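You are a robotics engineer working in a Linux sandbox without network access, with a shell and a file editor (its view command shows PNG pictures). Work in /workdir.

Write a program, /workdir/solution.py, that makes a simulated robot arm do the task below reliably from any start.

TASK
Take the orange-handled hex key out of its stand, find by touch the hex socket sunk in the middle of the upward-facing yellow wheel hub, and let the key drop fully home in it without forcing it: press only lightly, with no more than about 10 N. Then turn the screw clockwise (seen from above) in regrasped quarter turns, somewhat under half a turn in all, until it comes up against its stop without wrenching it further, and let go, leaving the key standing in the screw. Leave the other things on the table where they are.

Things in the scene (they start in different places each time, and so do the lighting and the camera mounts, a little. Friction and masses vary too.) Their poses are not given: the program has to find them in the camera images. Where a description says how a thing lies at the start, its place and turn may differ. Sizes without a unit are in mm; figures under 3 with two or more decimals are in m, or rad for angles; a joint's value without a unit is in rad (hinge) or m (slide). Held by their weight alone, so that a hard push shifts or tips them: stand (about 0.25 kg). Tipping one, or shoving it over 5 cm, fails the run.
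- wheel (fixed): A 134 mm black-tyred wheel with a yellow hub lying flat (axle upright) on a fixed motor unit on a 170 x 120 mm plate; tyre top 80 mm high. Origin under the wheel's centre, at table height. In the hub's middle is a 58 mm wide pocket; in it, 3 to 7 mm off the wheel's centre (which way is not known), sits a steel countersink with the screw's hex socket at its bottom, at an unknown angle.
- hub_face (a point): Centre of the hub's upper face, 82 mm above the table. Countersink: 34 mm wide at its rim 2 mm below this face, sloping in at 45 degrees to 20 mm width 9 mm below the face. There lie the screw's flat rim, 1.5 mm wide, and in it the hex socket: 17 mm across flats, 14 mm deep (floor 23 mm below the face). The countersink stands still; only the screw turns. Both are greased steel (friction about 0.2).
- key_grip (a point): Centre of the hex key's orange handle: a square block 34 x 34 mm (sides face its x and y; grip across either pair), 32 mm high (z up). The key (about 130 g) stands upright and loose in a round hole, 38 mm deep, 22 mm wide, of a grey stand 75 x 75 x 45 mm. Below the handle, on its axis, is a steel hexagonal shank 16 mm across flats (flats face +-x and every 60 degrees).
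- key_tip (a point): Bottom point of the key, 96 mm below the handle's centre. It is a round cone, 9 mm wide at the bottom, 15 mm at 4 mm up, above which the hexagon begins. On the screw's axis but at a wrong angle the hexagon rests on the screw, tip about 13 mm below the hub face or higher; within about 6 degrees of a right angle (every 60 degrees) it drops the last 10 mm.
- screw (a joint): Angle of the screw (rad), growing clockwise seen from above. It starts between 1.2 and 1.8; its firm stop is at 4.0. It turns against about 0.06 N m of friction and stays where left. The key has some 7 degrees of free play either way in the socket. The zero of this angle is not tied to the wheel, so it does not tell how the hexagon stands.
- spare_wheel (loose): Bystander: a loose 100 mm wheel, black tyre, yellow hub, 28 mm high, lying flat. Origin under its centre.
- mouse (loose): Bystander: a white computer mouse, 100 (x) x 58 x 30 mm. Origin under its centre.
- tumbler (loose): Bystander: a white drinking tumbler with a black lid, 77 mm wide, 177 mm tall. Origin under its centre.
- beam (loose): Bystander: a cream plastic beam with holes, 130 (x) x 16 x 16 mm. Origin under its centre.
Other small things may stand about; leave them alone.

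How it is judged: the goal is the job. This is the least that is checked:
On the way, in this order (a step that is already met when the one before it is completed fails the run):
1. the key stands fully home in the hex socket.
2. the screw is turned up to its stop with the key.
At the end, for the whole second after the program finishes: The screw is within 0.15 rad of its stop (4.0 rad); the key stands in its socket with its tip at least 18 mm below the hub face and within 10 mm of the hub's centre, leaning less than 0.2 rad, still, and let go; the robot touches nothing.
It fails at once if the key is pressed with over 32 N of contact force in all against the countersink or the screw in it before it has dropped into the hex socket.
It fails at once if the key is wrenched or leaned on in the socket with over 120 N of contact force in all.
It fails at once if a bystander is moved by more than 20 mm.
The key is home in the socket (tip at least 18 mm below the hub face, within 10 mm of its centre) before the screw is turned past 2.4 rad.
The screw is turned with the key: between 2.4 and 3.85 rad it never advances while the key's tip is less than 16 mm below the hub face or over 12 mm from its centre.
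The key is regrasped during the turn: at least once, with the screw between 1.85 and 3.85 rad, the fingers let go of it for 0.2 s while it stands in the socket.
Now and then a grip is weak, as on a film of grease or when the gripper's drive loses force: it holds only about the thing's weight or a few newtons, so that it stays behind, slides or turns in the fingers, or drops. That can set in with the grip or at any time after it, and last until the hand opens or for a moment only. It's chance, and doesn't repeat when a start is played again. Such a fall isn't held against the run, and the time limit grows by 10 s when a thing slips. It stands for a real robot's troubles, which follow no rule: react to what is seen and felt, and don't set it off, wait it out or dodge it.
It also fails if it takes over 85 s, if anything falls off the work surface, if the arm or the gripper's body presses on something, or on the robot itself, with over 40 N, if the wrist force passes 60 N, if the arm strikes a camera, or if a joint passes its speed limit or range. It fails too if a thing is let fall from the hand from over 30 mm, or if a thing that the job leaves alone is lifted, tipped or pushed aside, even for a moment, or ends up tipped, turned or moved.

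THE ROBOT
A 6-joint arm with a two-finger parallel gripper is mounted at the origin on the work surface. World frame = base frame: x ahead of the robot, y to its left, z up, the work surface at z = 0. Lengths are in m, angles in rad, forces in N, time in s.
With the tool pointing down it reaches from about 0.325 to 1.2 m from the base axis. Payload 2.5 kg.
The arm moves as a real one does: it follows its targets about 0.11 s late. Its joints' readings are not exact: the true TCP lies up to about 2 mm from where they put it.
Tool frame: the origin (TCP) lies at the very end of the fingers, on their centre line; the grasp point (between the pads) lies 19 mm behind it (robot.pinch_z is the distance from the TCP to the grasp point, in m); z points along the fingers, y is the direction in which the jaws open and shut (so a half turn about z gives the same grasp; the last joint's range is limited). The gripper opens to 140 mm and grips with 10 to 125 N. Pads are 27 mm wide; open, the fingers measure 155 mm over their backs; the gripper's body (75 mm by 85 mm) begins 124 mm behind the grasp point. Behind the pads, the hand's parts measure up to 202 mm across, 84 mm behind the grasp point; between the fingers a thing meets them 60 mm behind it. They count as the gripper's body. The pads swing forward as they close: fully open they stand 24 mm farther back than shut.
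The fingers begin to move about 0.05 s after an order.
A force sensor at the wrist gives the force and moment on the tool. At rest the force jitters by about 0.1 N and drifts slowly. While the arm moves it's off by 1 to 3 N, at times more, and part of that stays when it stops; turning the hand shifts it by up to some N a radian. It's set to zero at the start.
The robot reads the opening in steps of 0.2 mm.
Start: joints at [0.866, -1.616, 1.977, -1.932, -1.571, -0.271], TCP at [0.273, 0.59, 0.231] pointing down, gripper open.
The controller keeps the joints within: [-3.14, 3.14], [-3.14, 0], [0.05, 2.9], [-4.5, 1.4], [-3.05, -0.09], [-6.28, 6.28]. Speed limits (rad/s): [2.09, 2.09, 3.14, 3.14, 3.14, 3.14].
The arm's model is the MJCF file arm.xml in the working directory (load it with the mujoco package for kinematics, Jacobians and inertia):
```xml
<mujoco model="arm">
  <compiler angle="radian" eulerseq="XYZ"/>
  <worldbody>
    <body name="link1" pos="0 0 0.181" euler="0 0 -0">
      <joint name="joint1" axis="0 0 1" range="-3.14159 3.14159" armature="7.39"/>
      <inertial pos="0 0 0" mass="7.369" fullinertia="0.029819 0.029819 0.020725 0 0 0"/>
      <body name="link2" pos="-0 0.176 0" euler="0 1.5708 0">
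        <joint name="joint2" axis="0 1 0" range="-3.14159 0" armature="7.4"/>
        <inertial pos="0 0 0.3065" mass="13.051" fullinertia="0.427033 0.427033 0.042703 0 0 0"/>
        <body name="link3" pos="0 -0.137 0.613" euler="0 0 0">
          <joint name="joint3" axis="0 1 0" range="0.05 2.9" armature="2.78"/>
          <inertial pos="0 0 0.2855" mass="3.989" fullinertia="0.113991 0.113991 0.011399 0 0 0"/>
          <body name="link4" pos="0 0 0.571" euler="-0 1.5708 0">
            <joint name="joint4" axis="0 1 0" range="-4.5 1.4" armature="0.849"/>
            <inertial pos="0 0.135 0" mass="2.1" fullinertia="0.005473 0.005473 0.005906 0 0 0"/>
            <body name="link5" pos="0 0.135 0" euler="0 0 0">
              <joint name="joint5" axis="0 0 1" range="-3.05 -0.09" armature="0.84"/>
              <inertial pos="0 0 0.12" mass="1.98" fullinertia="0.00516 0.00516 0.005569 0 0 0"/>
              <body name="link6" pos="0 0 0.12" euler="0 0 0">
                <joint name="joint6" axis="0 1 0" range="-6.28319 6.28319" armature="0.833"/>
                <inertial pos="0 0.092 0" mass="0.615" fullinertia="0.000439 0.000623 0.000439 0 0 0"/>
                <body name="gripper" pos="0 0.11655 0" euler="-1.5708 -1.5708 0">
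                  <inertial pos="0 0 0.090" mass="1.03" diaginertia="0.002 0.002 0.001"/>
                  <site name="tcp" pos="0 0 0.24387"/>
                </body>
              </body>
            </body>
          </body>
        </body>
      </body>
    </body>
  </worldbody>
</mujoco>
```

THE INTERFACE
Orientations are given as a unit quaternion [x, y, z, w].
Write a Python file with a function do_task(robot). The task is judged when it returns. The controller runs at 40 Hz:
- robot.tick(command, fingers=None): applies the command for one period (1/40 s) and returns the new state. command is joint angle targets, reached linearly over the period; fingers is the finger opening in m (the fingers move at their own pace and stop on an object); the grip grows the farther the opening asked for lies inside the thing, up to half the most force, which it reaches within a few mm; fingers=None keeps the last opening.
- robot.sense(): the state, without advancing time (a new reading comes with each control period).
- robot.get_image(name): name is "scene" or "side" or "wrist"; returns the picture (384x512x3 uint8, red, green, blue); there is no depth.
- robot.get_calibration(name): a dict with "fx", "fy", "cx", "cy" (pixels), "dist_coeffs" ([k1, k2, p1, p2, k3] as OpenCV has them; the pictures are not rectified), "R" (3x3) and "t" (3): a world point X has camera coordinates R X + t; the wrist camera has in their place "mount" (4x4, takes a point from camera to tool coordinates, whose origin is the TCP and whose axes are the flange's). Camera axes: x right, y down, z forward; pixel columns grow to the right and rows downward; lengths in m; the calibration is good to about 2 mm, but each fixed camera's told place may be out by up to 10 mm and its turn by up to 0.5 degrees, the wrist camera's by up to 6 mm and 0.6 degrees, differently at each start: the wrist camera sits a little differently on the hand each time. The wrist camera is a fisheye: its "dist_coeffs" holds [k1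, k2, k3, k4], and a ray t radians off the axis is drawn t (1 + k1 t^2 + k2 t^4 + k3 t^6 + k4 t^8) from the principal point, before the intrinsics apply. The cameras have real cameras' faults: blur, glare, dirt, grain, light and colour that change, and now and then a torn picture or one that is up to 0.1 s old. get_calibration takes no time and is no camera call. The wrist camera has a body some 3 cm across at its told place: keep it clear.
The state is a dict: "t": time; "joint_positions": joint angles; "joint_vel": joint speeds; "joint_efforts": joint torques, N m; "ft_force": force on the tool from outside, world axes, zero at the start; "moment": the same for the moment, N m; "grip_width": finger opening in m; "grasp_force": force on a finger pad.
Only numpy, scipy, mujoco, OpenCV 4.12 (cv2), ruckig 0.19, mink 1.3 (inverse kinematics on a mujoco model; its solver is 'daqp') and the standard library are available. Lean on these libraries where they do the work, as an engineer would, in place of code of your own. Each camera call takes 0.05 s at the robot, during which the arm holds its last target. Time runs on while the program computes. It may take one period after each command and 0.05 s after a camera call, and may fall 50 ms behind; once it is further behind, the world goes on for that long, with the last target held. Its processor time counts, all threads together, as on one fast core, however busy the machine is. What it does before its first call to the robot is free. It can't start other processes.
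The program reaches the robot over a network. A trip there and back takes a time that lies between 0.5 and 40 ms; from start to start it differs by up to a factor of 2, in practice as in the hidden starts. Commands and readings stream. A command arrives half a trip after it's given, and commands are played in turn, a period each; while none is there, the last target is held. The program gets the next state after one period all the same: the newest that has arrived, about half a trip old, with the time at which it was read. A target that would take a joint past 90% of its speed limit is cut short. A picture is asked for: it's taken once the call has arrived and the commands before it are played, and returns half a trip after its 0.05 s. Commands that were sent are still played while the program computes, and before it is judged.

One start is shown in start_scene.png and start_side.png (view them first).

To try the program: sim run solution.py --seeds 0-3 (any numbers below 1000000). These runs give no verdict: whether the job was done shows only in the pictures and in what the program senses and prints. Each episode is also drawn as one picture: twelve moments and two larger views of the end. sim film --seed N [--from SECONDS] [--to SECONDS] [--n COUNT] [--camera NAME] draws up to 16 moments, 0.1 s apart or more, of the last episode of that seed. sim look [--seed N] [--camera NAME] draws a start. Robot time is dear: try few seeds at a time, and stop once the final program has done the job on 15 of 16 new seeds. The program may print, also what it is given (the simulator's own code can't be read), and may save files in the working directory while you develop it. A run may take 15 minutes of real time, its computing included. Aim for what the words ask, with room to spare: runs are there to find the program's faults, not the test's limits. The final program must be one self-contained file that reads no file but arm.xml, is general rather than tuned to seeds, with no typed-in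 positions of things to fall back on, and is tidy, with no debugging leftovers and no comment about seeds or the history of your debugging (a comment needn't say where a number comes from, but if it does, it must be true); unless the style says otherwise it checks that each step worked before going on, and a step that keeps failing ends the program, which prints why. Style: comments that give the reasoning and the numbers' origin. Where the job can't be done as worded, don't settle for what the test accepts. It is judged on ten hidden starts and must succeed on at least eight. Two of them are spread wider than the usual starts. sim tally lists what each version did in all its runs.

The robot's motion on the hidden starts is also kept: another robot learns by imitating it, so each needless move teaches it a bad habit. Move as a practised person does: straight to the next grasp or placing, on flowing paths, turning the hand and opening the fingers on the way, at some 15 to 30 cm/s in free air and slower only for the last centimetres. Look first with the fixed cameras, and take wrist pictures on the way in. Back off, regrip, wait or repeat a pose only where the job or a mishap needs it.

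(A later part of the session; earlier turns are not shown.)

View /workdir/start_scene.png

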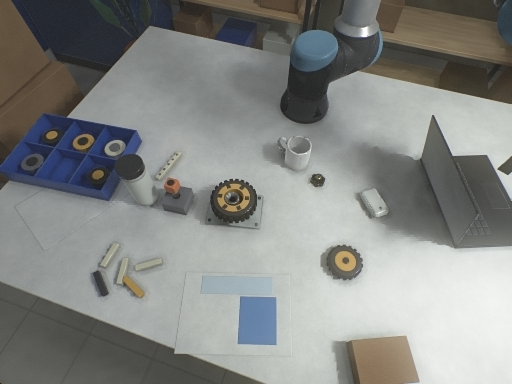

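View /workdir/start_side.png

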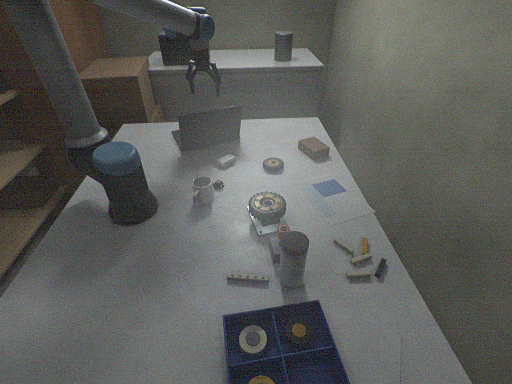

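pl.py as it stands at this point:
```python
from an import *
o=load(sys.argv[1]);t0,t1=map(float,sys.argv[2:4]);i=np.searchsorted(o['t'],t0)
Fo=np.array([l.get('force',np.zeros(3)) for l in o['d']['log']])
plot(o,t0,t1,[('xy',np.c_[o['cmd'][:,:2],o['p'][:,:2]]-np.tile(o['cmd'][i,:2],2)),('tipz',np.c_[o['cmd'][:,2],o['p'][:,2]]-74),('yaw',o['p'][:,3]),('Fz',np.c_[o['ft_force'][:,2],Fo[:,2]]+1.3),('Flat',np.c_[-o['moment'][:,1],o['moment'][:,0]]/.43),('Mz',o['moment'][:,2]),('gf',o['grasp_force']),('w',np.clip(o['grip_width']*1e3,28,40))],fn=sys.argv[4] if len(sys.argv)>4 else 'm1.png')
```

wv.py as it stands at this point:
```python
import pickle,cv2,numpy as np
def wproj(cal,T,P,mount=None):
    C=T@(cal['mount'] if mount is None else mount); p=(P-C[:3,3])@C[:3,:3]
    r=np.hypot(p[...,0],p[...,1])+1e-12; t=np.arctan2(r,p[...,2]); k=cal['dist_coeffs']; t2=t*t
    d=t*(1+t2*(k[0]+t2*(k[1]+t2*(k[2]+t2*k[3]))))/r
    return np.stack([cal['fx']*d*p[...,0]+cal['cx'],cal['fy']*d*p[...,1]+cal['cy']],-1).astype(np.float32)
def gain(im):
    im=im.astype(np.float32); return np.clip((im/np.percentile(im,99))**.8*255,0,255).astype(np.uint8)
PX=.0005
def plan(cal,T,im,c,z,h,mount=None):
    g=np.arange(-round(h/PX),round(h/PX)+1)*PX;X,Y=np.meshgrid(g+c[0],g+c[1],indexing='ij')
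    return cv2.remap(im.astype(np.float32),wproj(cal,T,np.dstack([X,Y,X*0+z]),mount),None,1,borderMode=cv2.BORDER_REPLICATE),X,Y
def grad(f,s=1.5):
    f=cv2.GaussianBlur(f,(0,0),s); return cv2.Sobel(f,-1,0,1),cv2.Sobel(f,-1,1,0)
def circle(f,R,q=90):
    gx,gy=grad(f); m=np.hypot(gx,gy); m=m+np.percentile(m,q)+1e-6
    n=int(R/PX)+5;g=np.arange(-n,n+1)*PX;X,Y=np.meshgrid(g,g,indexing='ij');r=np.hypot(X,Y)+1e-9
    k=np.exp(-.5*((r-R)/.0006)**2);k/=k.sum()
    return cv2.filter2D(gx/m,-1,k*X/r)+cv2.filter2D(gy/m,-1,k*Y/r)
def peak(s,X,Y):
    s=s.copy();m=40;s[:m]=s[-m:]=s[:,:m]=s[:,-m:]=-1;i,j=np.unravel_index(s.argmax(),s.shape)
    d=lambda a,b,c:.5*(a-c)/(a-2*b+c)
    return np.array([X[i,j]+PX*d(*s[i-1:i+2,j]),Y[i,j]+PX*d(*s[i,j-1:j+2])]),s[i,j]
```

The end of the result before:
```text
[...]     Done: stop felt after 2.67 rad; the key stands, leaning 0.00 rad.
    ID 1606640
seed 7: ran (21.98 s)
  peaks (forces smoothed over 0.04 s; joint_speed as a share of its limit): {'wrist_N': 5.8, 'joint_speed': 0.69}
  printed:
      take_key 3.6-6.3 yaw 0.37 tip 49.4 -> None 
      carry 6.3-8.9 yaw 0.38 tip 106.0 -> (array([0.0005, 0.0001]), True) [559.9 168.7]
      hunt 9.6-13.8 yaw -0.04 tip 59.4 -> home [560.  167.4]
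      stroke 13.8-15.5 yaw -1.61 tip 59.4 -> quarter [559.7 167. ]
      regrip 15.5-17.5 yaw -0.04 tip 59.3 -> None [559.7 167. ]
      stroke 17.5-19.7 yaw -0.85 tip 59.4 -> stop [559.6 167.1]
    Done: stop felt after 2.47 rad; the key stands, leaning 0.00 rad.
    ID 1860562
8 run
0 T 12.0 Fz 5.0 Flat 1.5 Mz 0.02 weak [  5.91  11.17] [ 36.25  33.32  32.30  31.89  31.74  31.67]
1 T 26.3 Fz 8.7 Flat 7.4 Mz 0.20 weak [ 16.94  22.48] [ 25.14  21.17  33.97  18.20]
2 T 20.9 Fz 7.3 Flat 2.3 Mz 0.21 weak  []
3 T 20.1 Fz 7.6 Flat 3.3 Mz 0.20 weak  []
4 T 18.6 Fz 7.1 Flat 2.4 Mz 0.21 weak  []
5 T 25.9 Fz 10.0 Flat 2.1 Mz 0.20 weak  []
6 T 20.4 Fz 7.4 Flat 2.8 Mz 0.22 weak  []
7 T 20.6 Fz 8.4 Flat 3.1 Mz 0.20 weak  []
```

```bash
cd /workdir; python pl.py data/dev_s00.pkl 5 13 m1.png; python pl.py data/dev_s01.pkl 8.3 27 m2.png; sim film --seed 0 --from 10.5 --to 13 --n 12 --camera wrist; python - <<'E'
import pickle,cv2,numpy as np
from wv import gain
P=[pickle.load(open(f'data/dev_s0{s}.pkl','rb'))['pics'] for s in (0,1)]
I=[gain(p['im'])[90:330,150:420] for p in P[0][2:]+P[1][4:]]
I+=[I[0]*0]*(-len(I)%7)
cv2.imwrite('m3.png',np.vstack([np.hstack(I[i:i+7]) for i in range(0,len(I),7)])[...,::-1])
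E
```

View /workdir/m1.png

View /workdir/m2.png

View /workdir/m3.png

```text
picture: /workdir/pics/part_1_0.png
```

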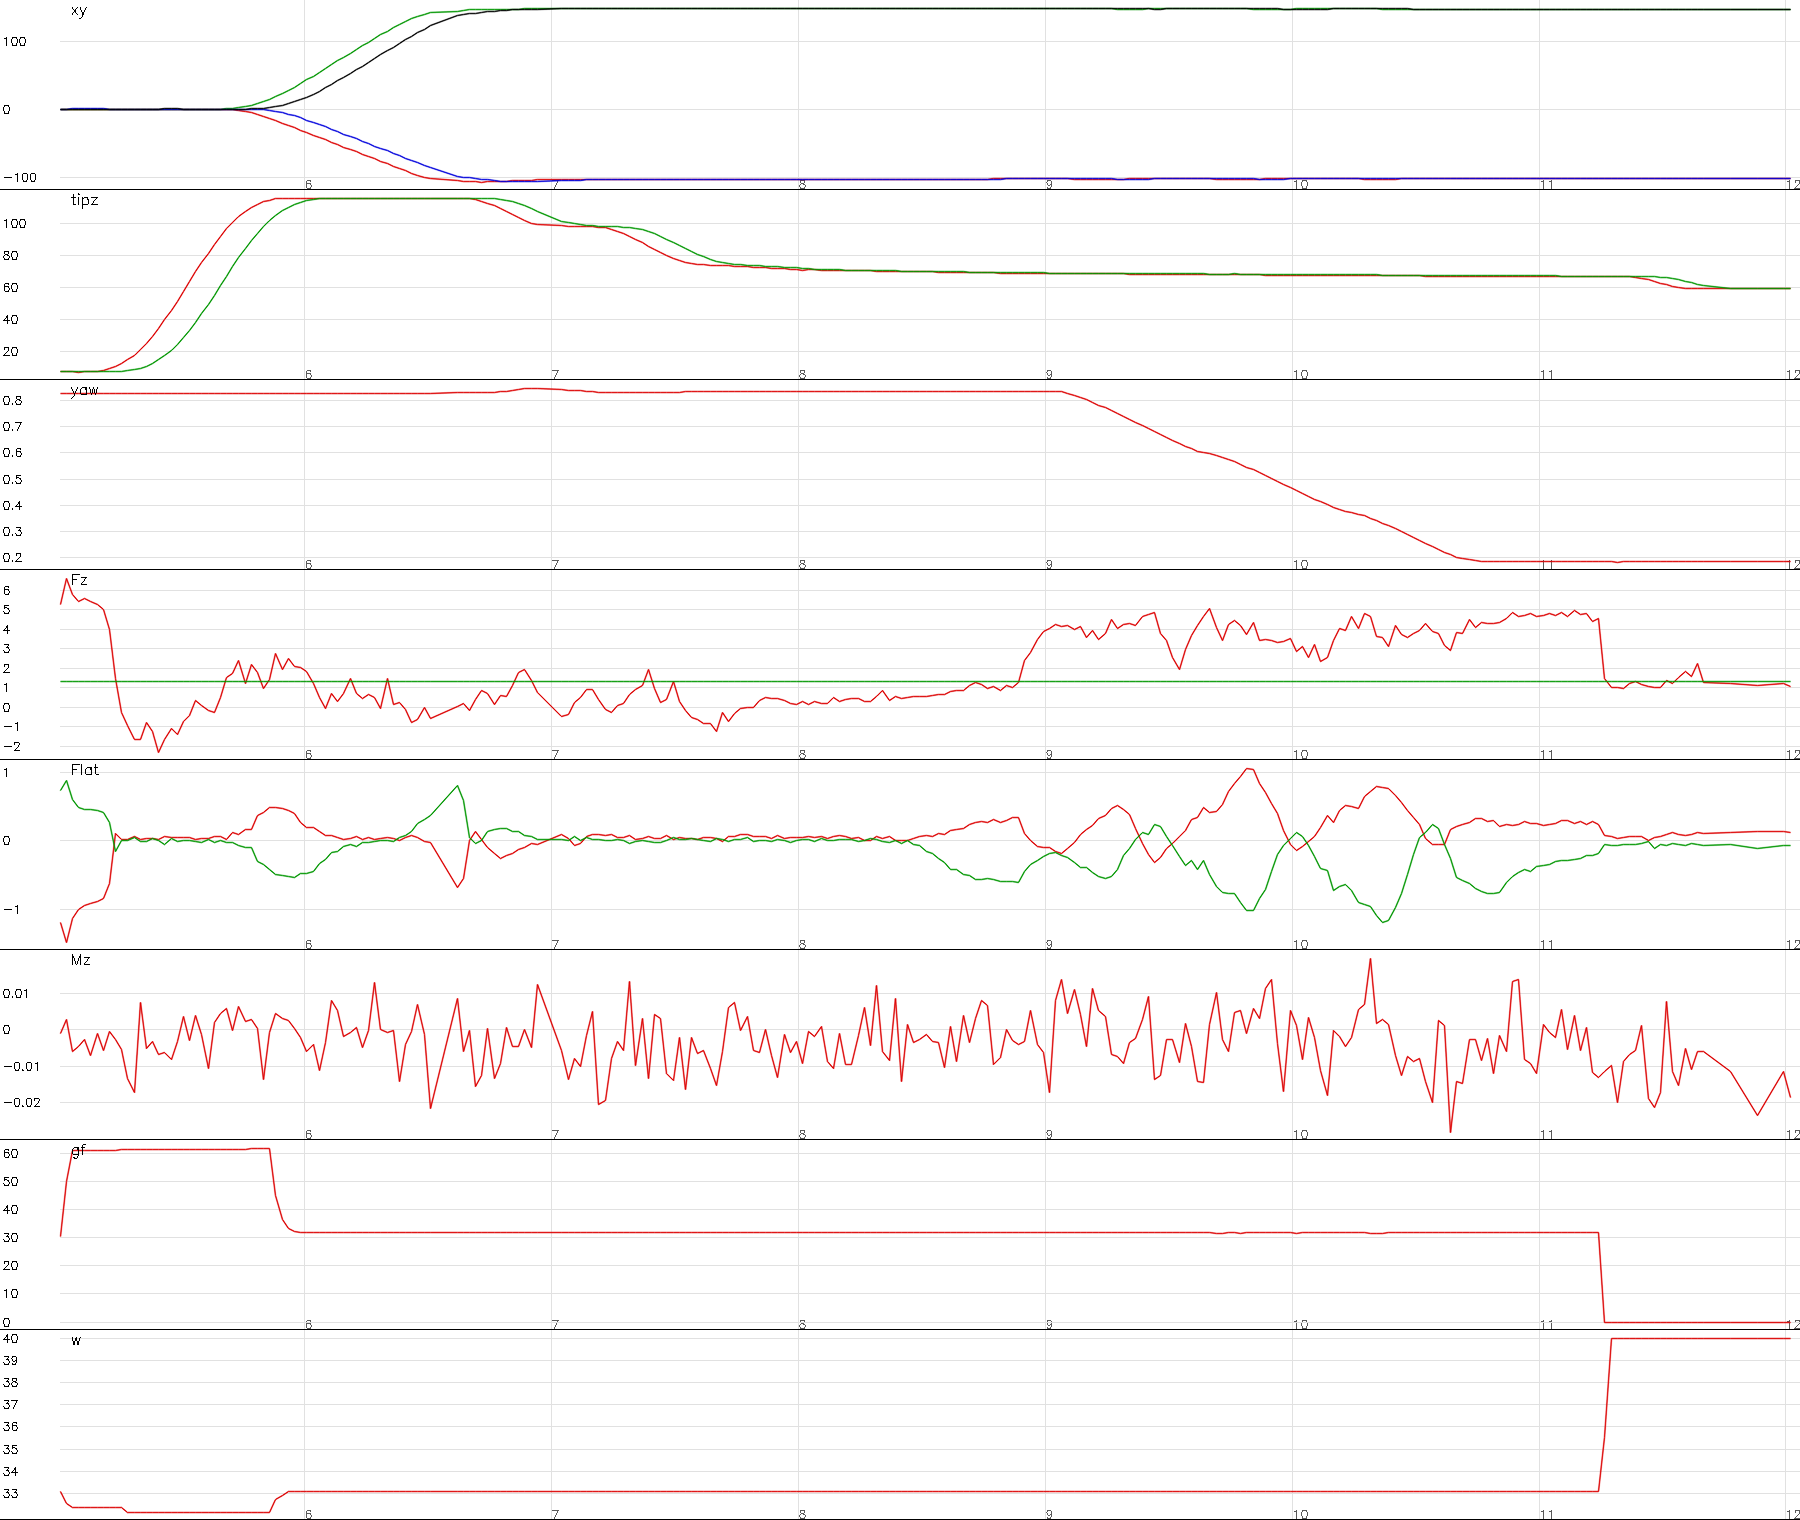

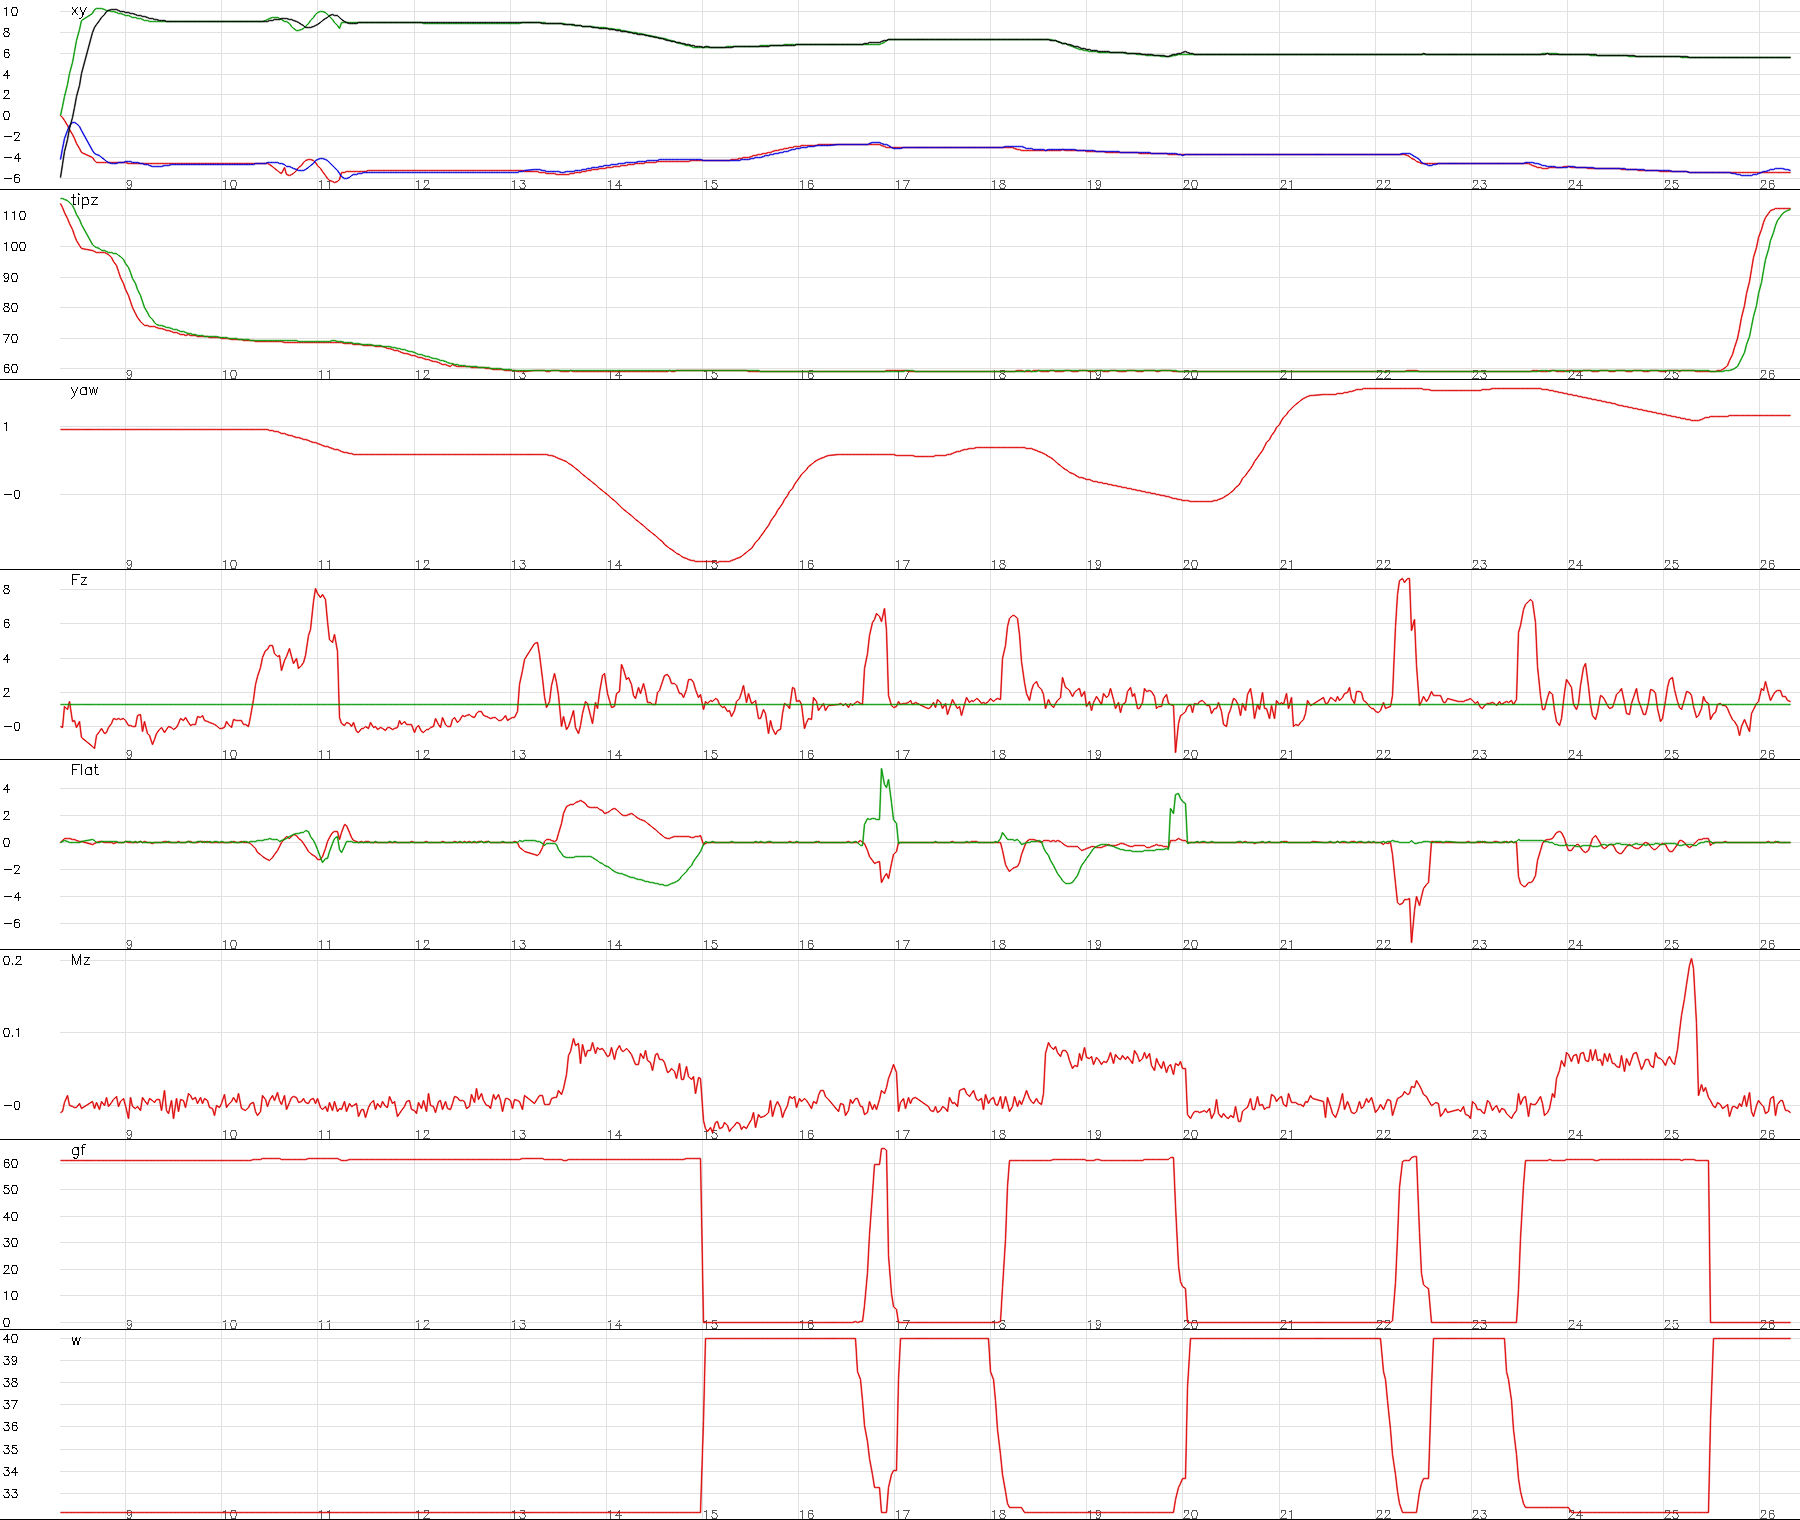

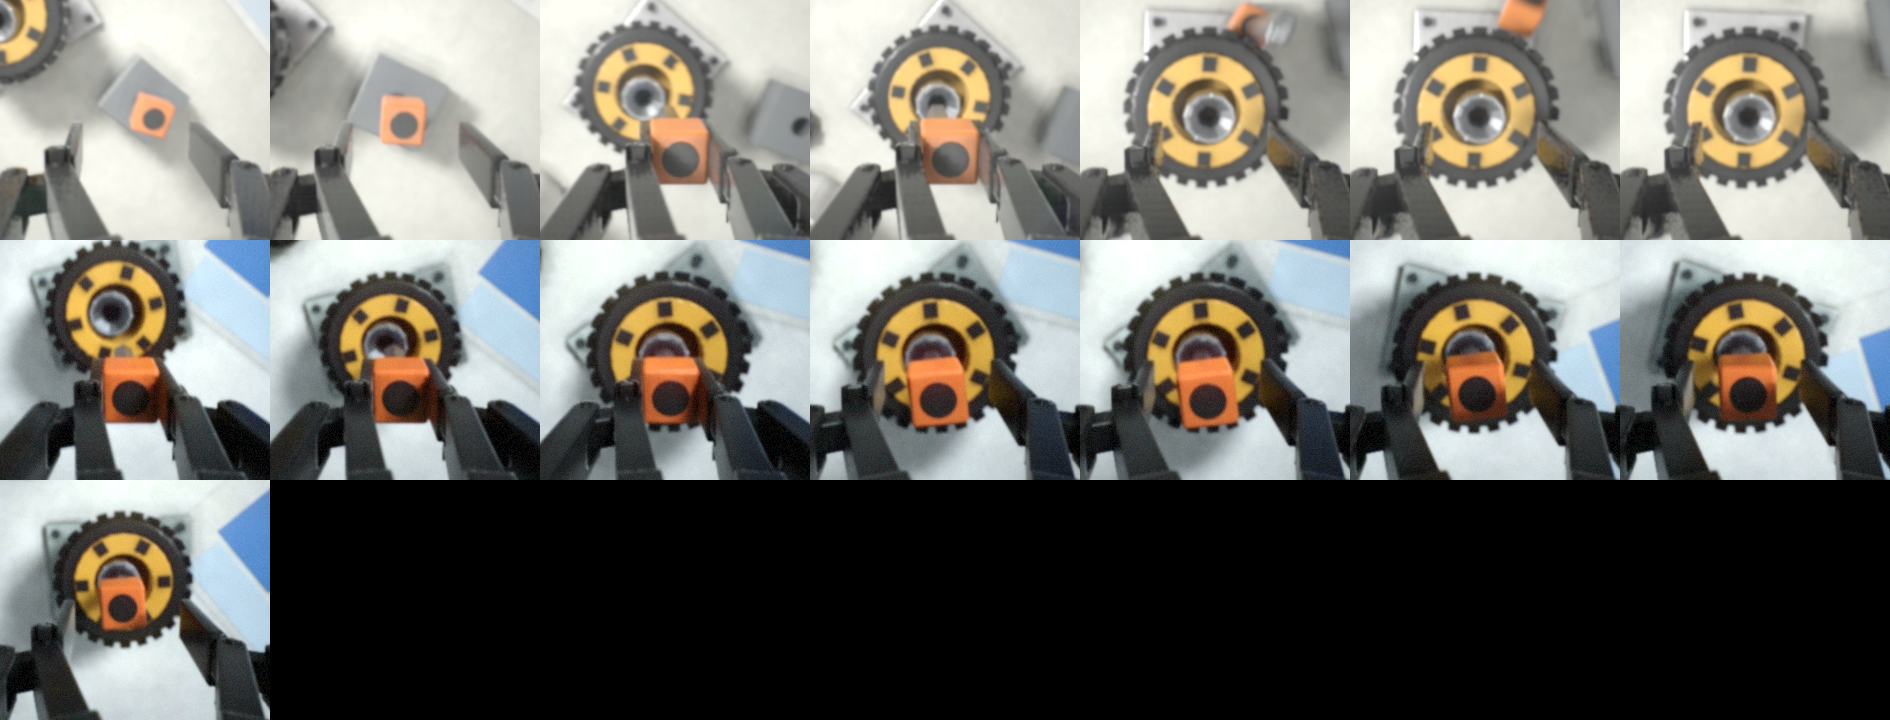

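```bash
cd /workdir; sim film --seed 0 --from 8.0 --to 11.6 --n 16 --camera wrist; sim film --seed 0 --from 10.9 --to 12.4 --n 16 --camera side
```

View /workdir/pics/part_1_0.png

View /workdir/pics/part_2_0.png

```text
picture: /workdir/pics/part_2_0.png
picture: /workdir/pics/part_3_0.png
```

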